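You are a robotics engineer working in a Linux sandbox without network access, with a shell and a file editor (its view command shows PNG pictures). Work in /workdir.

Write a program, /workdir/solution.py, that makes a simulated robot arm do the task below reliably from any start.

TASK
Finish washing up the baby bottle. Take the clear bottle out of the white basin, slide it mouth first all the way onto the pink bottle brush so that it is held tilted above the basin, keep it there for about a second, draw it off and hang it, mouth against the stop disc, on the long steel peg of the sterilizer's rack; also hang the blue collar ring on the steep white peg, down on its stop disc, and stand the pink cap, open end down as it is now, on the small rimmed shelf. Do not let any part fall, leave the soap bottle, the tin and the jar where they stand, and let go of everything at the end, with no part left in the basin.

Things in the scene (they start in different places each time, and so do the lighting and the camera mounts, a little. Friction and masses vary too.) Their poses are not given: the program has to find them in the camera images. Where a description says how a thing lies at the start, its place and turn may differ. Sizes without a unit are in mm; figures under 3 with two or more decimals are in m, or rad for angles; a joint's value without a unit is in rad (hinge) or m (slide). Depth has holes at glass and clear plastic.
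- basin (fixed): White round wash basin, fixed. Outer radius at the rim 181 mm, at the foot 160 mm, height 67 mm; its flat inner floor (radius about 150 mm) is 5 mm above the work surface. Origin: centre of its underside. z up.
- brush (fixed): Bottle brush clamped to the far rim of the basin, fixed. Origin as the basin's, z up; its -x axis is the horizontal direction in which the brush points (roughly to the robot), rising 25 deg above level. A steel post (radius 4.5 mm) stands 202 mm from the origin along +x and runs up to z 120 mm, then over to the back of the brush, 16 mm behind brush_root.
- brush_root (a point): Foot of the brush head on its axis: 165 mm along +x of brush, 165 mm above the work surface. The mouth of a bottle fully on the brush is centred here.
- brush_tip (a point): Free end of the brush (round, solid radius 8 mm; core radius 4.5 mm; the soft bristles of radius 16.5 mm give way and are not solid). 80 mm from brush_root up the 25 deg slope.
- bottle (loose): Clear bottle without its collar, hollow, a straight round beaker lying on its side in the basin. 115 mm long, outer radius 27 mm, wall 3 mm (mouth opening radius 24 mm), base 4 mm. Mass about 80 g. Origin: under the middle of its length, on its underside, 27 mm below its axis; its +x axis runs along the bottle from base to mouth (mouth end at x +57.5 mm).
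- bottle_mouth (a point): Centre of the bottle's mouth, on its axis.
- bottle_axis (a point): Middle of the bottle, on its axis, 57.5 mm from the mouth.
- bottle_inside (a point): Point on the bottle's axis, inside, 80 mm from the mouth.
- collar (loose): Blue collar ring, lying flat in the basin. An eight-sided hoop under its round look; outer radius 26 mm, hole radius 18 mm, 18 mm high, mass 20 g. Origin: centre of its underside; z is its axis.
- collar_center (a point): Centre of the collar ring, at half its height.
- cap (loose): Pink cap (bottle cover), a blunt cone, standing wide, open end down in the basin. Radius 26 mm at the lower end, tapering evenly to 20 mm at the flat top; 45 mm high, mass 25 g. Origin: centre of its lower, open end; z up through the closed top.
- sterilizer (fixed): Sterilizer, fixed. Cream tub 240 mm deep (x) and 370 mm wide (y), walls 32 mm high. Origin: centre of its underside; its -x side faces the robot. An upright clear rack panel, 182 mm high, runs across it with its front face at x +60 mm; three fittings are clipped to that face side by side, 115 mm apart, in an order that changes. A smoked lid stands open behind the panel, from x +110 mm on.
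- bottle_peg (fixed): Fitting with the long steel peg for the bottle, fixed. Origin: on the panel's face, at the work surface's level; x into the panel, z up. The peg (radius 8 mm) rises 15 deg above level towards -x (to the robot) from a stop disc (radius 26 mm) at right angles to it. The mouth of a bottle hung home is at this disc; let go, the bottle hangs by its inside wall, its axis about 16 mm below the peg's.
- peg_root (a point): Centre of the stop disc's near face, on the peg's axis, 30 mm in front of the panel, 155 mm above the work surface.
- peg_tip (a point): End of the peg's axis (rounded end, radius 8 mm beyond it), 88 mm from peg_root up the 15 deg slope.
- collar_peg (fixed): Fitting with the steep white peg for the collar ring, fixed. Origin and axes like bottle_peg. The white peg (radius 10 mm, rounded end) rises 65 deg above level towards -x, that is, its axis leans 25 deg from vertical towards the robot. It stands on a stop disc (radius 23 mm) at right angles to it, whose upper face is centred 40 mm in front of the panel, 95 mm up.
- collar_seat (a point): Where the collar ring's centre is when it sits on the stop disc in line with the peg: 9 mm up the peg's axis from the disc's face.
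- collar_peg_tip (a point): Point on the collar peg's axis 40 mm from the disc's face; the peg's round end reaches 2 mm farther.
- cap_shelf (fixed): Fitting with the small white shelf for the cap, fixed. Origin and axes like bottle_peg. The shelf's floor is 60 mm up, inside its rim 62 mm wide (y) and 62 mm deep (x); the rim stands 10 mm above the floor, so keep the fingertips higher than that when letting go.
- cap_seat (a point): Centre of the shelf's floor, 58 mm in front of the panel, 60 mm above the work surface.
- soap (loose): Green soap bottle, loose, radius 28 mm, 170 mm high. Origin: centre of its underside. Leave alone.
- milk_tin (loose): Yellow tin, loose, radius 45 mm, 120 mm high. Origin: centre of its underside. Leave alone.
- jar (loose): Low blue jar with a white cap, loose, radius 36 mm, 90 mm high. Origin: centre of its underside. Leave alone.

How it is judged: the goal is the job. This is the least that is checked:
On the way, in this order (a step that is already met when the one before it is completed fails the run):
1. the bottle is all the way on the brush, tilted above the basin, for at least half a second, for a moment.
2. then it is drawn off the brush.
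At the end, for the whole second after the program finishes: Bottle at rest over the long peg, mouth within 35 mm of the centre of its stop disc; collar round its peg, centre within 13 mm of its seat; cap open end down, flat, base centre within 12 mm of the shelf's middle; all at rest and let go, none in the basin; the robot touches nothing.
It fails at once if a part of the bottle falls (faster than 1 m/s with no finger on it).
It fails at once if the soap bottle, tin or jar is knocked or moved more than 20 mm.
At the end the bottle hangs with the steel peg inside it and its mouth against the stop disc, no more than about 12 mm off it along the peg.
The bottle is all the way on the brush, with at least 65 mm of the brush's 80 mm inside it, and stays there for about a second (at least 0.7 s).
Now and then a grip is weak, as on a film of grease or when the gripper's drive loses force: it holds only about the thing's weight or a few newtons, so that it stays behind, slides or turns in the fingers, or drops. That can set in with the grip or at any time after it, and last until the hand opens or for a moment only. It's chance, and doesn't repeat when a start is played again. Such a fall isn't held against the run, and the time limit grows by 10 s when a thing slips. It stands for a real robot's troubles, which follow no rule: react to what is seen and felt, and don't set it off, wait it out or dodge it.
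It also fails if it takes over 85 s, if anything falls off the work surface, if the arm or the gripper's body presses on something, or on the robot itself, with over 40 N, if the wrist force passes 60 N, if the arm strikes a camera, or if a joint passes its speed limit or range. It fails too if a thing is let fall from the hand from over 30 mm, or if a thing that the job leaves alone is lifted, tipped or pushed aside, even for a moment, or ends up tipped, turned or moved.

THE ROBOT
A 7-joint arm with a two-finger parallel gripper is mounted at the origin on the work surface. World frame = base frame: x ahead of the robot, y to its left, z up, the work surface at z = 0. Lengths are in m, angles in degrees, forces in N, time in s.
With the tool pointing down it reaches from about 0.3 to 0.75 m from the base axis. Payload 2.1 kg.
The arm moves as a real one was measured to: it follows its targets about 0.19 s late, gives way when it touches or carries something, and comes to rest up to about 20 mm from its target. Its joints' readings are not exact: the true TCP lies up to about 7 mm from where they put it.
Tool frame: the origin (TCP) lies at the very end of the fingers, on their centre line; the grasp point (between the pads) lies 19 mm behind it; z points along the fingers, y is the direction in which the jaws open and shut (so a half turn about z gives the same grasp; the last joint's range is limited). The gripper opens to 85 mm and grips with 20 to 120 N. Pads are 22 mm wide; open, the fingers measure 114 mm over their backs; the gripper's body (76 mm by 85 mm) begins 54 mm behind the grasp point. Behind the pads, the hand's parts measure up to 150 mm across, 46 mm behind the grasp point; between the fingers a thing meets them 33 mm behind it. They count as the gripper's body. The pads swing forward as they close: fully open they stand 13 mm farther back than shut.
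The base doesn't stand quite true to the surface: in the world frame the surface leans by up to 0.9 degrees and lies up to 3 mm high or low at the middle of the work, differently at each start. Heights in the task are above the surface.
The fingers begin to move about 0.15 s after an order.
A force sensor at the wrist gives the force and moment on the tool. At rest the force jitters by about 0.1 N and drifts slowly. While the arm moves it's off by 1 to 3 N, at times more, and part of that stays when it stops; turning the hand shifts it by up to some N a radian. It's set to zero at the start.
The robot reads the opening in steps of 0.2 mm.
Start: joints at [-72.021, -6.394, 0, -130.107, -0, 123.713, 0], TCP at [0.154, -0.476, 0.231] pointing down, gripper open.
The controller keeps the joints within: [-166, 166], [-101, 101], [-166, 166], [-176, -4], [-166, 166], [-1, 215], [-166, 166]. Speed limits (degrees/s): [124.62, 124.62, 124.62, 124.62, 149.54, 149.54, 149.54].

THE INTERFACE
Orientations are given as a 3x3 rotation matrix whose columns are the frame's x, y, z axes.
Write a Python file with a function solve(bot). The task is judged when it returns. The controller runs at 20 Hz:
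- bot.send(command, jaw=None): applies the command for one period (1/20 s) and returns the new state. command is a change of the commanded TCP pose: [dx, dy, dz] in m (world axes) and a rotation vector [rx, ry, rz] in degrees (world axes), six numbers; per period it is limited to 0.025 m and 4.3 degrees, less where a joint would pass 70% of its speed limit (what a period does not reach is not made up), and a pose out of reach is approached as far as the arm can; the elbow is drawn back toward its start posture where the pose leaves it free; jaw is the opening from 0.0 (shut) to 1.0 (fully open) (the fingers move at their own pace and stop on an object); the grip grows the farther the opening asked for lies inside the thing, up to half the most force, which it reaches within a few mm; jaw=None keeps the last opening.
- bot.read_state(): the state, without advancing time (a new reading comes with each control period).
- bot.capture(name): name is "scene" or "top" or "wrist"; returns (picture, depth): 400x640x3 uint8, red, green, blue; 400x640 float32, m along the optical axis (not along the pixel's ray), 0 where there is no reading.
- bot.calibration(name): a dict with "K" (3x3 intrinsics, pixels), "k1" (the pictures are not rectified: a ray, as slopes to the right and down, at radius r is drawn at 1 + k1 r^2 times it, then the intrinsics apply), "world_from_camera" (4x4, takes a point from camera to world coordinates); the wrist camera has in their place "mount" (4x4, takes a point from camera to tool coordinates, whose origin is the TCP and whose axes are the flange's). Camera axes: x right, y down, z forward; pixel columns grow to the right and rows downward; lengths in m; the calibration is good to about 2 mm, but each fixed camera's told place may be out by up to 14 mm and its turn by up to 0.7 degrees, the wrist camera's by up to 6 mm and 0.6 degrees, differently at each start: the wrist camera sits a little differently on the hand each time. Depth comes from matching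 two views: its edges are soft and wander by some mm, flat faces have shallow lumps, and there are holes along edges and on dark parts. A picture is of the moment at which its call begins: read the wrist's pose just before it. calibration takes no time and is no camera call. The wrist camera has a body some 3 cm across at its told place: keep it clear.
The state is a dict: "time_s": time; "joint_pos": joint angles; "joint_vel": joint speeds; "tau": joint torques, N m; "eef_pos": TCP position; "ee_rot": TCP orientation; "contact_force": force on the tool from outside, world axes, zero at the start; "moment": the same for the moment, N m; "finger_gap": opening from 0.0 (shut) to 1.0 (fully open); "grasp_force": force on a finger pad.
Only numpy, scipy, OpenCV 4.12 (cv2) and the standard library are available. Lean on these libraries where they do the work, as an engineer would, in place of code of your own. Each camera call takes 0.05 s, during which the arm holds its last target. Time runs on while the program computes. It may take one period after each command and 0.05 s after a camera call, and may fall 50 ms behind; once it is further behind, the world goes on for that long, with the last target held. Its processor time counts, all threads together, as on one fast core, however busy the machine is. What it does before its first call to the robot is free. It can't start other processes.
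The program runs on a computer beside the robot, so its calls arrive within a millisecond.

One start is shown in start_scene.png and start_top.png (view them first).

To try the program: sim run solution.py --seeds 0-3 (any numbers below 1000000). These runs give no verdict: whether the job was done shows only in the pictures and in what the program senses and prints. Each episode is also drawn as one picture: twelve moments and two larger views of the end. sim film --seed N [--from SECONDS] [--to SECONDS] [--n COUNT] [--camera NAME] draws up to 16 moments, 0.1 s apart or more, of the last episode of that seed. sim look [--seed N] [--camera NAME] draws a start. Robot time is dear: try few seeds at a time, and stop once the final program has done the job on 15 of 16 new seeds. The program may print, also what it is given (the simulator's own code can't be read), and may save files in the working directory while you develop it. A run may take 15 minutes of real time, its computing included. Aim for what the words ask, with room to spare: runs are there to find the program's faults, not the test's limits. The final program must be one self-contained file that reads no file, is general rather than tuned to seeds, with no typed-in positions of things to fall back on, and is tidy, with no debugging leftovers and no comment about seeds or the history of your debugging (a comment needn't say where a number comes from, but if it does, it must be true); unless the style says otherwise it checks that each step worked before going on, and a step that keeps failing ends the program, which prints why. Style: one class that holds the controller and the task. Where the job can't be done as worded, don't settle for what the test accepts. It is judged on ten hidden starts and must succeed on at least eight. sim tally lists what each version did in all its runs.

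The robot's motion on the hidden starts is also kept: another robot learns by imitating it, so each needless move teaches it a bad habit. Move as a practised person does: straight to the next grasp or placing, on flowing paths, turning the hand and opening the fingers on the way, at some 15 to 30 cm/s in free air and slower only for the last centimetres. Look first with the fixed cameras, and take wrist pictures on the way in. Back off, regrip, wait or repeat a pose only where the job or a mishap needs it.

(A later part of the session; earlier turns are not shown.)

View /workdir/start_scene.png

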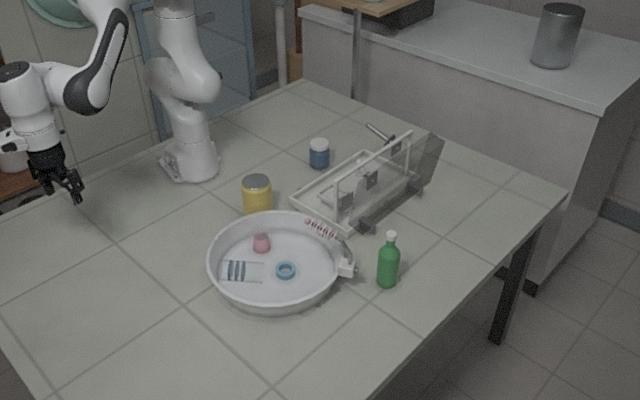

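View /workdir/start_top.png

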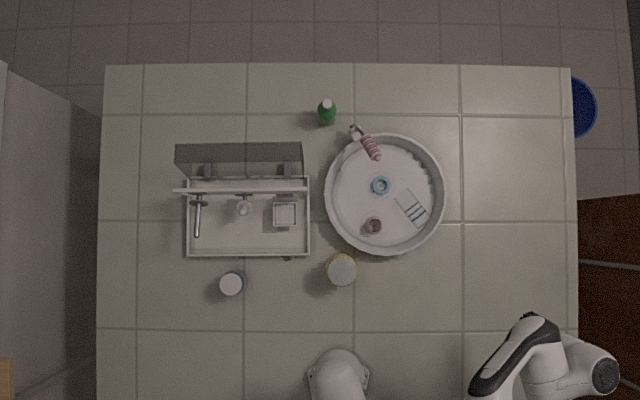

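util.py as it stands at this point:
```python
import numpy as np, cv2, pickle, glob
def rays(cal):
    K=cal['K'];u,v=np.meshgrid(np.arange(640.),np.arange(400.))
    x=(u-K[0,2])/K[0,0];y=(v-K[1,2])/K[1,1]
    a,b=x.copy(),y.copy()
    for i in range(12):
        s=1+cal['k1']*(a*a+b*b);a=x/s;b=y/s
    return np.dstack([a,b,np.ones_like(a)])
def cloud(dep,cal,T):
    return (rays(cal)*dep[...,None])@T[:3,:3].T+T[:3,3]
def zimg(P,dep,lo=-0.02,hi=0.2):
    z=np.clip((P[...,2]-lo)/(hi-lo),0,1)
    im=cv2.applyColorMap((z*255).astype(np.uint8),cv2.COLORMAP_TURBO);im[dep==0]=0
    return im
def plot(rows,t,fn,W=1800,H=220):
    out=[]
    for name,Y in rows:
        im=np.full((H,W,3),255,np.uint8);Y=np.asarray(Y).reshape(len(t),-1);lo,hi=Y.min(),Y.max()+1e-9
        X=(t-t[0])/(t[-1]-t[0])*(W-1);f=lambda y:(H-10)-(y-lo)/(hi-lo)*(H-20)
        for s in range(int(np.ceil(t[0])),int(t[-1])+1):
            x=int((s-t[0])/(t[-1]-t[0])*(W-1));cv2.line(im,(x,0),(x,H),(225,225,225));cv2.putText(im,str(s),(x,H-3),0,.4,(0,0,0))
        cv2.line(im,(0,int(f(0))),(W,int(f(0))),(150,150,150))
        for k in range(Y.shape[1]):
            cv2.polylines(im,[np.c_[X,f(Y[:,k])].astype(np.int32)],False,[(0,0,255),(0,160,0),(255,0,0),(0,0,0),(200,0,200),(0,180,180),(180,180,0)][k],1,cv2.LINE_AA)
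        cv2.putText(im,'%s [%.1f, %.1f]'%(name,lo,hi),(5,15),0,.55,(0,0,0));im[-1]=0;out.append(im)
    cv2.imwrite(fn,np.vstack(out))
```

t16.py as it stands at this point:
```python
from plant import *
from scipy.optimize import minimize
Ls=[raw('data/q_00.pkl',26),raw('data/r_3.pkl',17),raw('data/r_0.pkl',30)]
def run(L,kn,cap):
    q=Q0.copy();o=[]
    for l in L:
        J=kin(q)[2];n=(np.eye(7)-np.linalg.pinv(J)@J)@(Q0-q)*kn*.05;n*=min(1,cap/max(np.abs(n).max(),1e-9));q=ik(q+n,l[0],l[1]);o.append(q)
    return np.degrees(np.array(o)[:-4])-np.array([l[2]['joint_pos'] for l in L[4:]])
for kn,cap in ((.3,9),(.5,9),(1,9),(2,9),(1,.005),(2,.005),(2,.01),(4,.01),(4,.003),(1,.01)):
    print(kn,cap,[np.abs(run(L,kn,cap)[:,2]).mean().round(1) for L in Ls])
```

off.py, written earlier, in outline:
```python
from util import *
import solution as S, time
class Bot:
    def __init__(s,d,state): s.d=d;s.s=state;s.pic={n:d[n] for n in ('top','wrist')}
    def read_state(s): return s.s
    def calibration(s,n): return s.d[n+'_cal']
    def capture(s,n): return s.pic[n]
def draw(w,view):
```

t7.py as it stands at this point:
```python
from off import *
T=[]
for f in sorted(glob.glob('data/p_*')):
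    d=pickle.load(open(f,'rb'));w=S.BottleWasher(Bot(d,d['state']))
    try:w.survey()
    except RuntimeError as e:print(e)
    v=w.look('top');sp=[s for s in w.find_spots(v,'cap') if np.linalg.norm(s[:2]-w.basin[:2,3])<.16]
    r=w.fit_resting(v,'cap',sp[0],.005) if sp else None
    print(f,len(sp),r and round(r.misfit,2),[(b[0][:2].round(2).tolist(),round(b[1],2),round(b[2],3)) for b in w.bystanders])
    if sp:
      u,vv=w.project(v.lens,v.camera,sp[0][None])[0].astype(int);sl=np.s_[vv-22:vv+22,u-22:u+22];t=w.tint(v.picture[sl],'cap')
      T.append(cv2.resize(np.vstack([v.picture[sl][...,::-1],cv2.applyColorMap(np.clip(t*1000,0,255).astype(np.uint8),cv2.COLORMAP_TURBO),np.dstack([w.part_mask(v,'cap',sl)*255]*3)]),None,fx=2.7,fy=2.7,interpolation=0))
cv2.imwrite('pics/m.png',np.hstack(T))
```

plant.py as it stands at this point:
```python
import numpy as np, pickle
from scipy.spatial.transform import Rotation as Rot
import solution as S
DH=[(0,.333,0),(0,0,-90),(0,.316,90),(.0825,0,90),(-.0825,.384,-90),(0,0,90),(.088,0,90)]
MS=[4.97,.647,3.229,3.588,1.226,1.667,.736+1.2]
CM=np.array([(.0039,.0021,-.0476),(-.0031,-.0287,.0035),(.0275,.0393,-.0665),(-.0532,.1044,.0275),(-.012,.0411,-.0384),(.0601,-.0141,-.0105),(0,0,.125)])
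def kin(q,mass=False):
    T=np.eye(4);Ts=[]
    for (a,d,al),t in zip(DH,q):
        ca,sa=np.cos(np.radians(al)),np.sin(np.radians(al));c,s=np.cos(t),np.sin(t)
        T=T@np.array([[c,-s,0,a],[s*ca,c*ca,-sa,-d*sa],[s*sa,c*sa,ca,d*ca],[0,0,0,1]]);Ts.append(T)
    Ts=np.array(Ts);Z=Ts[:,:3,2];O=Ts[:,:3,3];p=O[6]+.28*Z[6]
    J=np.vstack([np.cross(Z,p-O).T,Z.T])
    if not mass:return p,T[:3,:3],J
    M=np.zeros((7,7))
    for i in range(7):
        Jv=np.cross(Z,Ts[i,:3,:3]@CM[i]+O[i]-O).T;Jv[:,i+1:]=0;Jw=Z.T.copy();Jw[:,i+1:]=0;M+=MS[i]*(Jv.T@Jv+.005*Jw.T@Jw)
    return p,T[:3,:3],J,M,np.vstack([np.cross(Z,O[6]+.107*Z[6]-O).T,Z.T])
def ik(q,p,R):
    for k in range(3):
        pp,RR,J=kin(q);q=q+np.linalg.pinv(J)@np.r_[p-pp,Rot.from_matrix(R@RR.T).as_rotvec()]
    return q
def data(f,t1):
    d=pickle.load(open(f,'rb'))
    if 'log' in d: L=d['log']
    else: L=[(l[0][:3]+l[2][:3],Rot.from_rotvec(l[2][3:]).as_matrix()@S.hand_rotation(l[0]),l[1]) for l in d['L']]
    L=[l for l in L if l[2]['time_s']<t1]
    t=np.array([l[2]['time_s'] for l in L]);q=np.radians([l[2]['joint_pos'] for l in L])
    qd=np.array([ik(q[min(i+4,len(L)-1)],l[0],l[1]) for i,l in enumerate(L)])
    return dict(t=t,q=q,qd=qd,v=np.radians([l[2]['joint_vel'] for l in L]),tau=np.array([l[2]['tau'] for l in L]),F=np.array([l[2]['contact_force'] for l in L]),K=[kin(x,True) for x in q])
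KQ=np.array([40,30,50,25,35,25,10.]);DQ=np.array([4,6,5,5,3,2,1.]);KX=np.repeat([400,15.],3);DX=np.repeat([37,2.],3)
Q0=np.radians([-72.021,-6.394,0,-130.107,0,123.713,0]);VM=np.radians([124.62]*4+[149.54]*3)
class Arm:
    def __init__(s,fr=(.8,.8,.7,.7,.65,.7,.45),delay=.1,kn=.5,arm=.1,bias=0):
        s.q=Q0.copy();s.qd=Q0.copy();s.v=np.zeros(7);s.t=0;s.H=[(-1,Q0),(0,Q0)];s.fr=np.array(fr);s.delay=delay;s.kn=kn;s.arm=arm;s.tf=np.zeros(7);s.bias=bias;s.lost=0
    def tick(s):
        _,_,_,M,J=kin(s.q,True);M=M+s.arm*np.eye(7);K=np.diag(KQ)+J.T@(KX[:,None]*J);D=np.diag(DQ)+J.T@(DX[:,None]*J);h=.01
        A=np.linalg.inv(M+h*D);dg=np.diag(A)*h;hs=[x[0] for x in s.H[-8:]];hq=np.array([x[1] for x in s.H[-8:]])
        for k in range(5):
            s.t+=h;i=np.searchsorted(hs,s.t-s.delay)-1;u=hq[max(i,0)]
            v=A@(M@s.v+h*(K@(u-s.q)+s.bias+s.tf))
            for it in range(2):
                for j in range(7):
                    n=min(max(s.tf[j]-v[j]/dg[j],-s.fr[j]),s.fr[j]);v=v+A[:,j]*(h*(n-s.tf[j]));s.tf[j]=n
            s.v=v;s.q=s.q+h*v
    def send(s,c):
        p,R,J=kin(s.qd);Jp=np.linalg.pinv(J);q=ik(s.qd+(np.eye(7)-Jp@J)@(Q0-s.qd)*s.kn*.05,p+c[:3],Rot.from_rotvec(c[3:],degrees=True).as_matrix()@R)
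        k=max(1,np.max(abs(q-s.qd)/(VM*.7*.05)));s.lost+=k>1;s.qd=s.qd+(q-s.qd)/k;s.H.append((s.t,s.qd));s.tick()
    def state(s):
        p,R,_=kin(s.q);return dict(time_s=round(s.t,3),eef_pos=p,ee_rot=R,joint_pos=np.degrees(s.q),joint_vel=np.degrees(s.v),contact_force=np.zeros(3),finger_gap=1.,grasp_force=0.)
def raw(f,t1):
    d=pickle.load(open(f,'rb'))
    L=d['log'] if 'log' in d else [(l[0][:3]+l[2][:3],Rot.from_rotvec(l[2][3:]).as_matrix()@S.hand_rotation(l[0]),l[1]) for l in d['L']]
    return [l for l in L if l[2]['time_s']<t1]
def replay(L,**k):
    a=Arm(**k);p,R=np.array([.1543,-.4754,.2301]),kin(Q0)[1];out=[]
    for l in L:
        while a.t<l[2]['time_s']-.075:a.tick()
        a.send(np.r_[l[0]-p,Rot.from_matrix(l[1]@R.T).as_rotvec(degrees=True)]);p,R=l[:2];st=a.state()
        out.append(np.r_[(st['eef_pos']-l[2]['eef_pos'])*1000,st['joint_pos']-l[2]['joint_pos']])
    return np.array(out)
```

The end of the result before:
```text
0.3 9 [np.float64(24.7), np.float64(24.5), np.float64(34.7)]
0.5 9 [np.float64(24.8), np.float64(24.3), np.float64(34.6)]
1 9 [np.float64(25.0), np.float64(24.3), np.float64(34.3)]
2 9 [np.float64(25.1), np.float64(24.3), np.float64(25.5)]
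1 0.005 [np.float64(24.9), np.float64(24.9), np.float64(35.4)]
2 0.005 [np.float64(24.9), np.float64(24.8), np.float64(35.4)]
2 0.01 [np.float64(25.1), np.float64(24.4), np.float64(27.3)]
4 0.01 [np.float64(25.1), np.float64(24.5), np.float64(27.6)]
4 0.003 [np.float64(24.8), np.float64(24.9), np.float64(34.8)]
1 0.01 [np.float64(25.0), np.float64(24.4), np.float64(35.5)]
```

```bash
cd /workdir; cat > t16.py <<'E'
from plant import *
from util import plot
Ls=[raw('data/q_00.pkl',26),raw('data/r_3.pkl',17),raw('data/r_0.pkl',30)]
def run(L,kn,cap,w):
    q=Q0.copy();o=[]
    for l in L:
        J=kin(q)[2];n=(np.eye(7)-np.linalg.pinv(J)@J)@((Q0-q)*w)*kn*.05;n*=min(1,cap/max(np.abs(n).max(),1e-9));q=ik(q+n,l[0],l[1]);o.append(q)
    return np.degrees(np.array(o)[:-4])-np.array([l[2]['joint_pos'] for l in L[4:]])
for w in (np.ones(7),np.r_[0,1,1,1,1,1,0],np.r_[0,0,1,0,0,0,0],np.r_[0,1,1,1,1,1,1]):
  for kn,cap in ((0,9),(.5,9),(1,9),(2,9),(4,9),(2,.01),(4,.02)):
    print(w,kn,cap,[np.abs(run(L,kn,cap,w)[:,2]).mean().round(1).item() for L in Ls])
E
export OMP_NUM_THREADS=1 OPENBLAS_NUM_THREADS=1; python3 t16.py
```

```text
[1. 1. 1. 1. 1. 1. 1.] 0 9 [25.4, 28.8, 30.1]
[1. 1. 1. 1. 1. 1. 1.] 0.5 9 [24.8, 24.3, 34.6]
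[1. 1. 1. 1. 1. 1. 1.] 1 9 [25.0, 24.3, 34.3]
[1. 1. 1. 1. 1. 1. 1.] 2 9 [25.1, 24.3, 25.5]
[1. 1. 1. 1. 1. 1. 1.] 4 9 [25.1, 24.2, 31.9]
[1. 1. 1. 1. 1. 1. 1.] 2 0.01 [25.1, 24.4, 27.3]
[1. 1. 1. 1. 1. 1. 1.] 4 0.02 [25.1, 24.3, 31.7]
[0 1 1 1 1 1 0] 0 9 [25.4, 28.8, 30.1]
[0 1 1 1 1 1 0] 0.5 9 [2.2, 2.4, 1.7]
[0 1 1 1 1 1 0] 1 9 [2.0, 2.8, 4.0]
[0 1 1 1 1 1 0] 2 9 [4.4, 6.7, 8.6]
[0 1 1 1 1 1 0] 4 9 [5.7, 9.1, 11.5]
[0 1 1 1 1 1 0] 2 0.01 [4.4, 6.2, 6.0]
[0 1 1 1 1 1 0] 4 0.02 [5.7, 9.1, 11.3]
[0 0 1 0 0 0 0] 0 9 [25.4, 28.8, 30.1]
[0 0 1 0 0 0 0] 0.5 9 [2.4, 5.7, 3.7]
[0 0 1 0 0 0 0] 1 9 [2.0, 1.5, 1.8]
[0 0 1 0 0 0 0] 2 9 [4.6, 4.8, 5.8]
[0 0 1 0 0 0 0] 4 9 [5.9, 7.6, 9.0]
[0 0 1 0 0 0 0] 2 0.01 [4.5, 4.4, 4.2]
[0 0 1 0 0 0 0] 4 0.02 [5.9, 7.6, 8.8]
[0 1 1 1 1 1 1] 0 9 [25.4, 28.8, 30.1]
[0 1 1 1 1 1 1] 0.5 9 [2.1, 2.3, 2.1]
[0 1 1 1 1 1 1] 1 9 [3.6, 4.3, 6.7]
[0 1 1 1 1 1 1] 2 9 [5.4, 7.8, 12.3]
[0 1 1 1 1 1 1] 4 9 [6.4, 10.2, 16.0]
[0 1 1 1 1 1 1] 2 0.01 [5.4, 6.1, 6.7]
[0 1 1 1 1 1 1] 4 0.02 [6.4, 10.2, 13.2]
```

```bash
cd /workdir; sed -i 's/@(Q0-s.qd)\*s.kn/@((Q0-s.qd)*[0,0,1,0,0,0,0])*s.kn/; s/kn=.5,arm=.1/kn=1.,arm=.1/' plant.py
cat > t14b.py <<'E'
from plant import *
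np.set_printoptions(precision=2,suppress=True,linewidth=190)
from multiprocessing import Pool
Ls=[raw('data/q_00.pkl',26),raw('data/q_02.pkl',26),raw('data/r_3.pkl',17),raw('data/r_1.pkl',21)]
def f(k): return k,np.array([replay(L,**k)[:,:3].std(0) for L in Ls]).mean(0),np.array([replay(L,**k)[:,[4,6,7,8,9]].std(0) for L in Ls[:1]]).mean(0)
F=np.array([.8,.8,.7,.7,.65,.7,.45])
with Pool(4) as p:
    for r in p.map(f,[dict(delay=d,arm=a) for d in (.095,.105,.115) for a in (.1,.3)]+[dict(delay=.105,fr=F*np.where(np.arange(7)==j,m,1)) for j in range(7) for m in (.75,1.25)]):print(r)
E
cat > simtask.py <<'E'
from plant import *
from off import Bot
import glob,sys,cv2
from util import plot
from types import SimpleNamespace as NS
np.set_printoptions(precision=1,suppress=True,linewidth=190)
class SimBot(Bot):
    def __init__(s,d,**k): super().__init__(d,None);s.a=Arm(**k);s.gap=.085
    def read_state(s): st=s.a.state();st.update(finger_gap=s.gap/.085,grasp_force=60);return st
    def send(s,c,jaw): s.a.send(np.array(c));s.gap=max(jaw*.085,.05);return s.read_state()
    def capture(s,n): s.a.tick();return s.pic[n]
class W(S.BottleWasher):
    def look(s,c='wrist'):
        if s.rack is None: return super().look(c)
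        s.bot.capture(c);return None
    def update_basin(s,*a):pass
    def update_part(s,v,n): c,a=s.parts[n];s.parts[n]=c+np.r_[s.rng.normal(0,.002,2),0],a;return True
    def update_rack(s,v,n): s.rack=S.frame(np.r_[s.rng.normal(0,.0015,2),0],np.eye(3))@s.rack
    def check_hold(s,*a,**k):pass
    def see_brush(s,*a,**k):return True
    def see_at_seat(s,*a):return True
    def step(s,lead=0.): super().step(lead);s.L.append((s.trail[-1][1],s.state,s.commanded[0]))
    def arrive(s,d,f):
        g=s.goal_pose();n=len(s.L);super().arrive(d,f);E=np.array([l[1]['eef_pos']-g[:3] for l in s.L[n:]]);al=E@d;lat=np.linalg.norm(E-np.outer(al,d),axis=1)
        s.ev.append((lat[al<.014].max(),lat[-1],al.min()))
def run(seed,par={},**k):
    for a,b in par.items():setattr(S,a,b)
    d=pickle.load(open('data/p_%02d.pkl'%seed,'rb'));rng=np.random.default_rng(seed)
    b=SimBot(d,delay=.105,fr=np.array([.8,.8,.7,.7,.65,.7,.45])*rng.uniform(.85,1.2,7),bias=np.r_[0,rng.normal(0,.3),0,rng.normal(0,.2),0,0,0],**k);w=W(b);w.L=[];w.ev=[];w.rng=rng;w.halt=lambda:None
    w.calibrate_mount();w.survey()
    for n in ('collar','cap','bottle'):
        try:
            w.pick(n)
            if n=='bottle':w.brush()
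            w.place(n)
        except RuntimeError as e: print(seed,n,e);break
    t=np.array([l[1]['time_s'] for l in w.L]);c=np.array([l[0] for l in w.L]);p=np.array([l[1]['eef_pos'] for l in w.L])
    w.e=(p-np.array([np.interp(t-S.LAG+.025,t,c[:,k]) for k in range(3)]).T)*1000;w.t=t;w.p=p;w.q=np.array([l[1]['joint_pos'] for l in w.L]);w.v=np.array([l[1]['joint_vel'] for l in w.L]);w.ev=np.array(w.ev)*1000
    return w
def job(a):
    w=run(*a);return np.r_[w.ev[:,0].mean(),w.ev[:,0].max(),w.ev[:,1].mean(),w.ev[:,2].min(),np.sqrt((w.e**2).sum(1).mean()),np.linalg.norm(w.e,axis=1).max(),w.t[-1],np.linalg.norm(np.diff(w.p,3,axis=0),axis=1).mean()*1e4,w.bot.a.lost]
if __name__=='__main__':
    from multiprocessing import Pool
    base=dict(LAG=.11,TRIM_GAIN=1.,UNSTICK_GAIN=3.,FRICTION_TRAVEL=np.radians(.3),INERTIA_LEAD=.008,JOINT_FRICTION=S.JOINT_FRICTION)
    for ch in eval(sys.argv[1]):
        with Pool(4) as p:print(ch,np.mean(p.map(job,[(s,{**base,**ch}) for s in range(4)]),0).round(2).tolist())
    w=run(1,base)
    plot([('speed',np.linalg.norm(np.gradient(w.p,w.t,axis=0),axis=1)*100),('err',w.e),('qd',w.v),('cmd',np.diff([l[2] for l in w.L],axis=0,prepend=w.p[:1])*1000)],w.t,'pics/m.png')
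E
export OMP_NUM_THREADS=1 OPENBLAS_NUM_THREADS=1; python3 t14b.py; python3 simtask.py "[{},dict(LAG=.1),dict(LAG=.12),dict(TRIM_GAIN=.3),dict(TRIM_GAIN=2),dict(UNSTICK_GAIN=0),dict(UNSTICK_GAIN=8),dict(FRICTION_TRAVEL=.002),dict(FRICTION_TRAVEL=.01),dict(INERTIA_LEAD=0),dict(INERTIA_LEAD=.004),dict(INERTIA_LEAD=.012),dict(JOINT_FRICTION=S.JOINT_FRICTION*1.15)]"
```

View /workdir/pics/m.png

```text
({'delay': 0.095, 'arm': 0.1}, array([1.9 , 2.13, 2.29]), array([0.38, 0.43, 0.27, 0.34, 0.52]))
({'delay': 0.095, 'arm': 0.3}, array([2.22, 2.25, 2.45]), array([0.41, 0.57, 0.39, 0.72, 0.91]))
({'delay': 0.105, 'arm': 0.1}, array([1.72, 1.35, 1.74]), array([0.32, 0.38, 0.26, 0.27, 0.32]))
({'delay': 0.105, 'arm': 0.3}, array([2.13, 1.57, 1.99]), array([0.37, 0.54, 0.38, 0.7 , 0.84]))
({'delay': 0.115, 'arm': 0.1}, array([1.7 , 1.08, 1.44]), array([0.28, 0.34, 0.26, 0.23, 0.28]))
({'delay': 0.115, 'arm': 0.3}, array([2.16, 1.39, 1.79]), array([0.34, 0.52, 0.38, 0.7 , 0.86]))
({'delay': 0.105, 'fr': array([0.6 , 0.8 , 0.7 , 0.7 , 0.65, 0.7 , 0.45])}, array([1.72, 1.49, 1.74]), array([0.32, 0.38, 0.26, 0.27, 0.31]))
({'delay': 0.105, 'fr': array([1.  , 0.8 , 0.7 , 0.7 , 0.65, 0.7 , 0.45])}, array([1.74, 1.26, 1.74]), array([0.32, 0.38, 0.27, 0.27, 0.34]))
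({'delay': 0.105, 'fr': array([0.8 , 0.6 , 0.7 , 0.7 , 0.65, 0.7 , 0.45])}, array([2.01, 1.48, 2.11]), array([0.42, 0.42, 0.26, 0.28, 0.32]))
({'delay': 0.105, 'fr': array([0.8 , 1.  , 0.7 , 0.7 , 0.65, 0.7 , 0.45])}, array([1.46, 1.23, 1.42]), array([0.25, 0.35, 0.27, 0.26, 0.32]))
({'delay': 0.105, 'fr': array([0.8 , 0.8 , 0.52, 0.7 , 0.65, 0.7 , 0.45])}, array([1.73, 1.45, 1.74]), array([0.32, 0.38, 0.27, 0.27, 0.33]))
({'delay': 0.105, 'fr': array([0.8 , 0.8 , 0.88, 0.7 , 0.65, 0.7 , 0.45])}, array([1.72, 1.28, 1.74]), array([0.32, 0.38, 0.26, 0.27, 0.32]))
({'delay': 0.105, 'fr': array([0.8 , 0.8 , 0.7 , 0.52, 0.65, 0.7 , 0.45])}, array([2.06, 1.45, 1.83]), array([0.37, 0.49, 0.26, 0.32, 0.32]))
({'delay': 0.105, 'fr': array([0.8 , 0.8 , 0.7 , 0.88, 0.65, 0.7 , 0.45])}, array([1.48, 1.27, 1.68]), array([0.28, 0.27, 0.26, 0.22, 0.32]))
({'delay': 0.105, 'fr': array([0.8 , 0.8 , 0.7 , 0.7 , 0.49, 0.7 , 0.45])}, array([1.75, 1.45, 1.74]), array([0.32, 0.38, 0.4 , 0.27, 0.34]))
({'delay': 0.105, 'fr': array([0.8 , 0.8 , 0.7 , 0.7 , 0.81, 0.7 , 0.45])}, array([1.71, 1.33, 1.74]), array([0.32, 0.38, 0.18, 0.27, 0.33]))
({'delay': 0.105, 'fr': array([0.8 , 0.8 , 0.7 , 0.7 , 0.65, 0.52, 0.45])}, array([1.89, 1.49, 1.88]), array([0.32, 0.42, 0.27, 0.5 , 0.32]))
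({'delay': 0.105, 'fr': array([0.8 , 0.8 , 0.7 , 0.7 , 0.65, 0.88, 0.45])}, array([1.74, 1.29, 1.61]), array([0.32, 0.34, 0.26, 0.19, 0.32]))
({'delay': 0.105, 'fr': array([0.8 , 0.8 , 0.7 , 0.7 , 0.65, 0.7 , 0.34])}, array([1.72, 1.39, 1.74]), array([0.32, 0.38, 0.27, 0.27, 0.56]))
({'delay': 0.105, 'fr': array([0.8 , 0.8 , 0.7 , 0.7 , 0.65, 0.7 , 0.56])}, array([1.73, 1.32, 1.74]), array([0.32, 0.38, 0.27, 0.27, 0.19]))
{} [2.75, 5.74, 1.46, -2.38, 4.55, 17.92, 28.69, 15.27, 1.25]
{'LAG': 0.1} [2.17, 5.54, 1.11, -3.23, 4.47, 19.01, 28.79, 15.27, 0.75]
{'LAG': 0.12} [3.56, 6.21, 1.78, -1.63, 5.02, 17.03, 29.74, 14.61, 1.25]
{'TRIM_GAIN': 0.3} [1.82, 3.57, 1.32, -3.56, 4.44, 17.88, 28.95, 15.07, 0.25]
{'TRIM_GAIN': 2} [3.36, 11.01, 0.79, -5.02, 4.91, 20.05, 28.58, 15.4, 1.75]
{'UNSTICK_GAIN': 0} [2.87, 6.4, 1.52, -2.78, 4.7, 18.08, 28.85, 15.16, 0.75]
{'UNSTICK_GAIN': 8} [2.65, 5.1, 1.51, -2.42, 4.46, 17.55, 28.36, 15.48, 0.75]
{'FRICTION_TRAVEL': 0.002} [2.53, 5.49, 1.39, -2.27, 4.39, 17.51, 28.45, 15.19, 0.75]
{'FRICTION_TRAVEL': 0.01} [2.98, 6.26, 1.58, -2.67, 4.77, 18.33, 28.88, 15.34, 1.0]
{'INERTIA_LEAD': 0} [4.24, 7.3, 1.84, -4.02, 5.87, 19.97, 29.81, 14.98, 1.0]
{'INERTIA_LEAD': 0.004} [3.45, 6.44, 1.62, -3.05, 5.09, 18.59, 29.25, 15.07, 1.0]
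{'INERTIA_LEAD': 0.012} [2.16, 5.37, 1.28, -1.7, 4.42, 18.24, 28.34, 15.47, 1.25]
{'JOINT_FRICTION': array([0.8, 0.8, 0.7, 0.7, 0.7, 0.7, 0.5])} [2.83, 5.12, 1.55, -2.45, 4.65, 17.16, 28.8, 15.32, 1.0]
```

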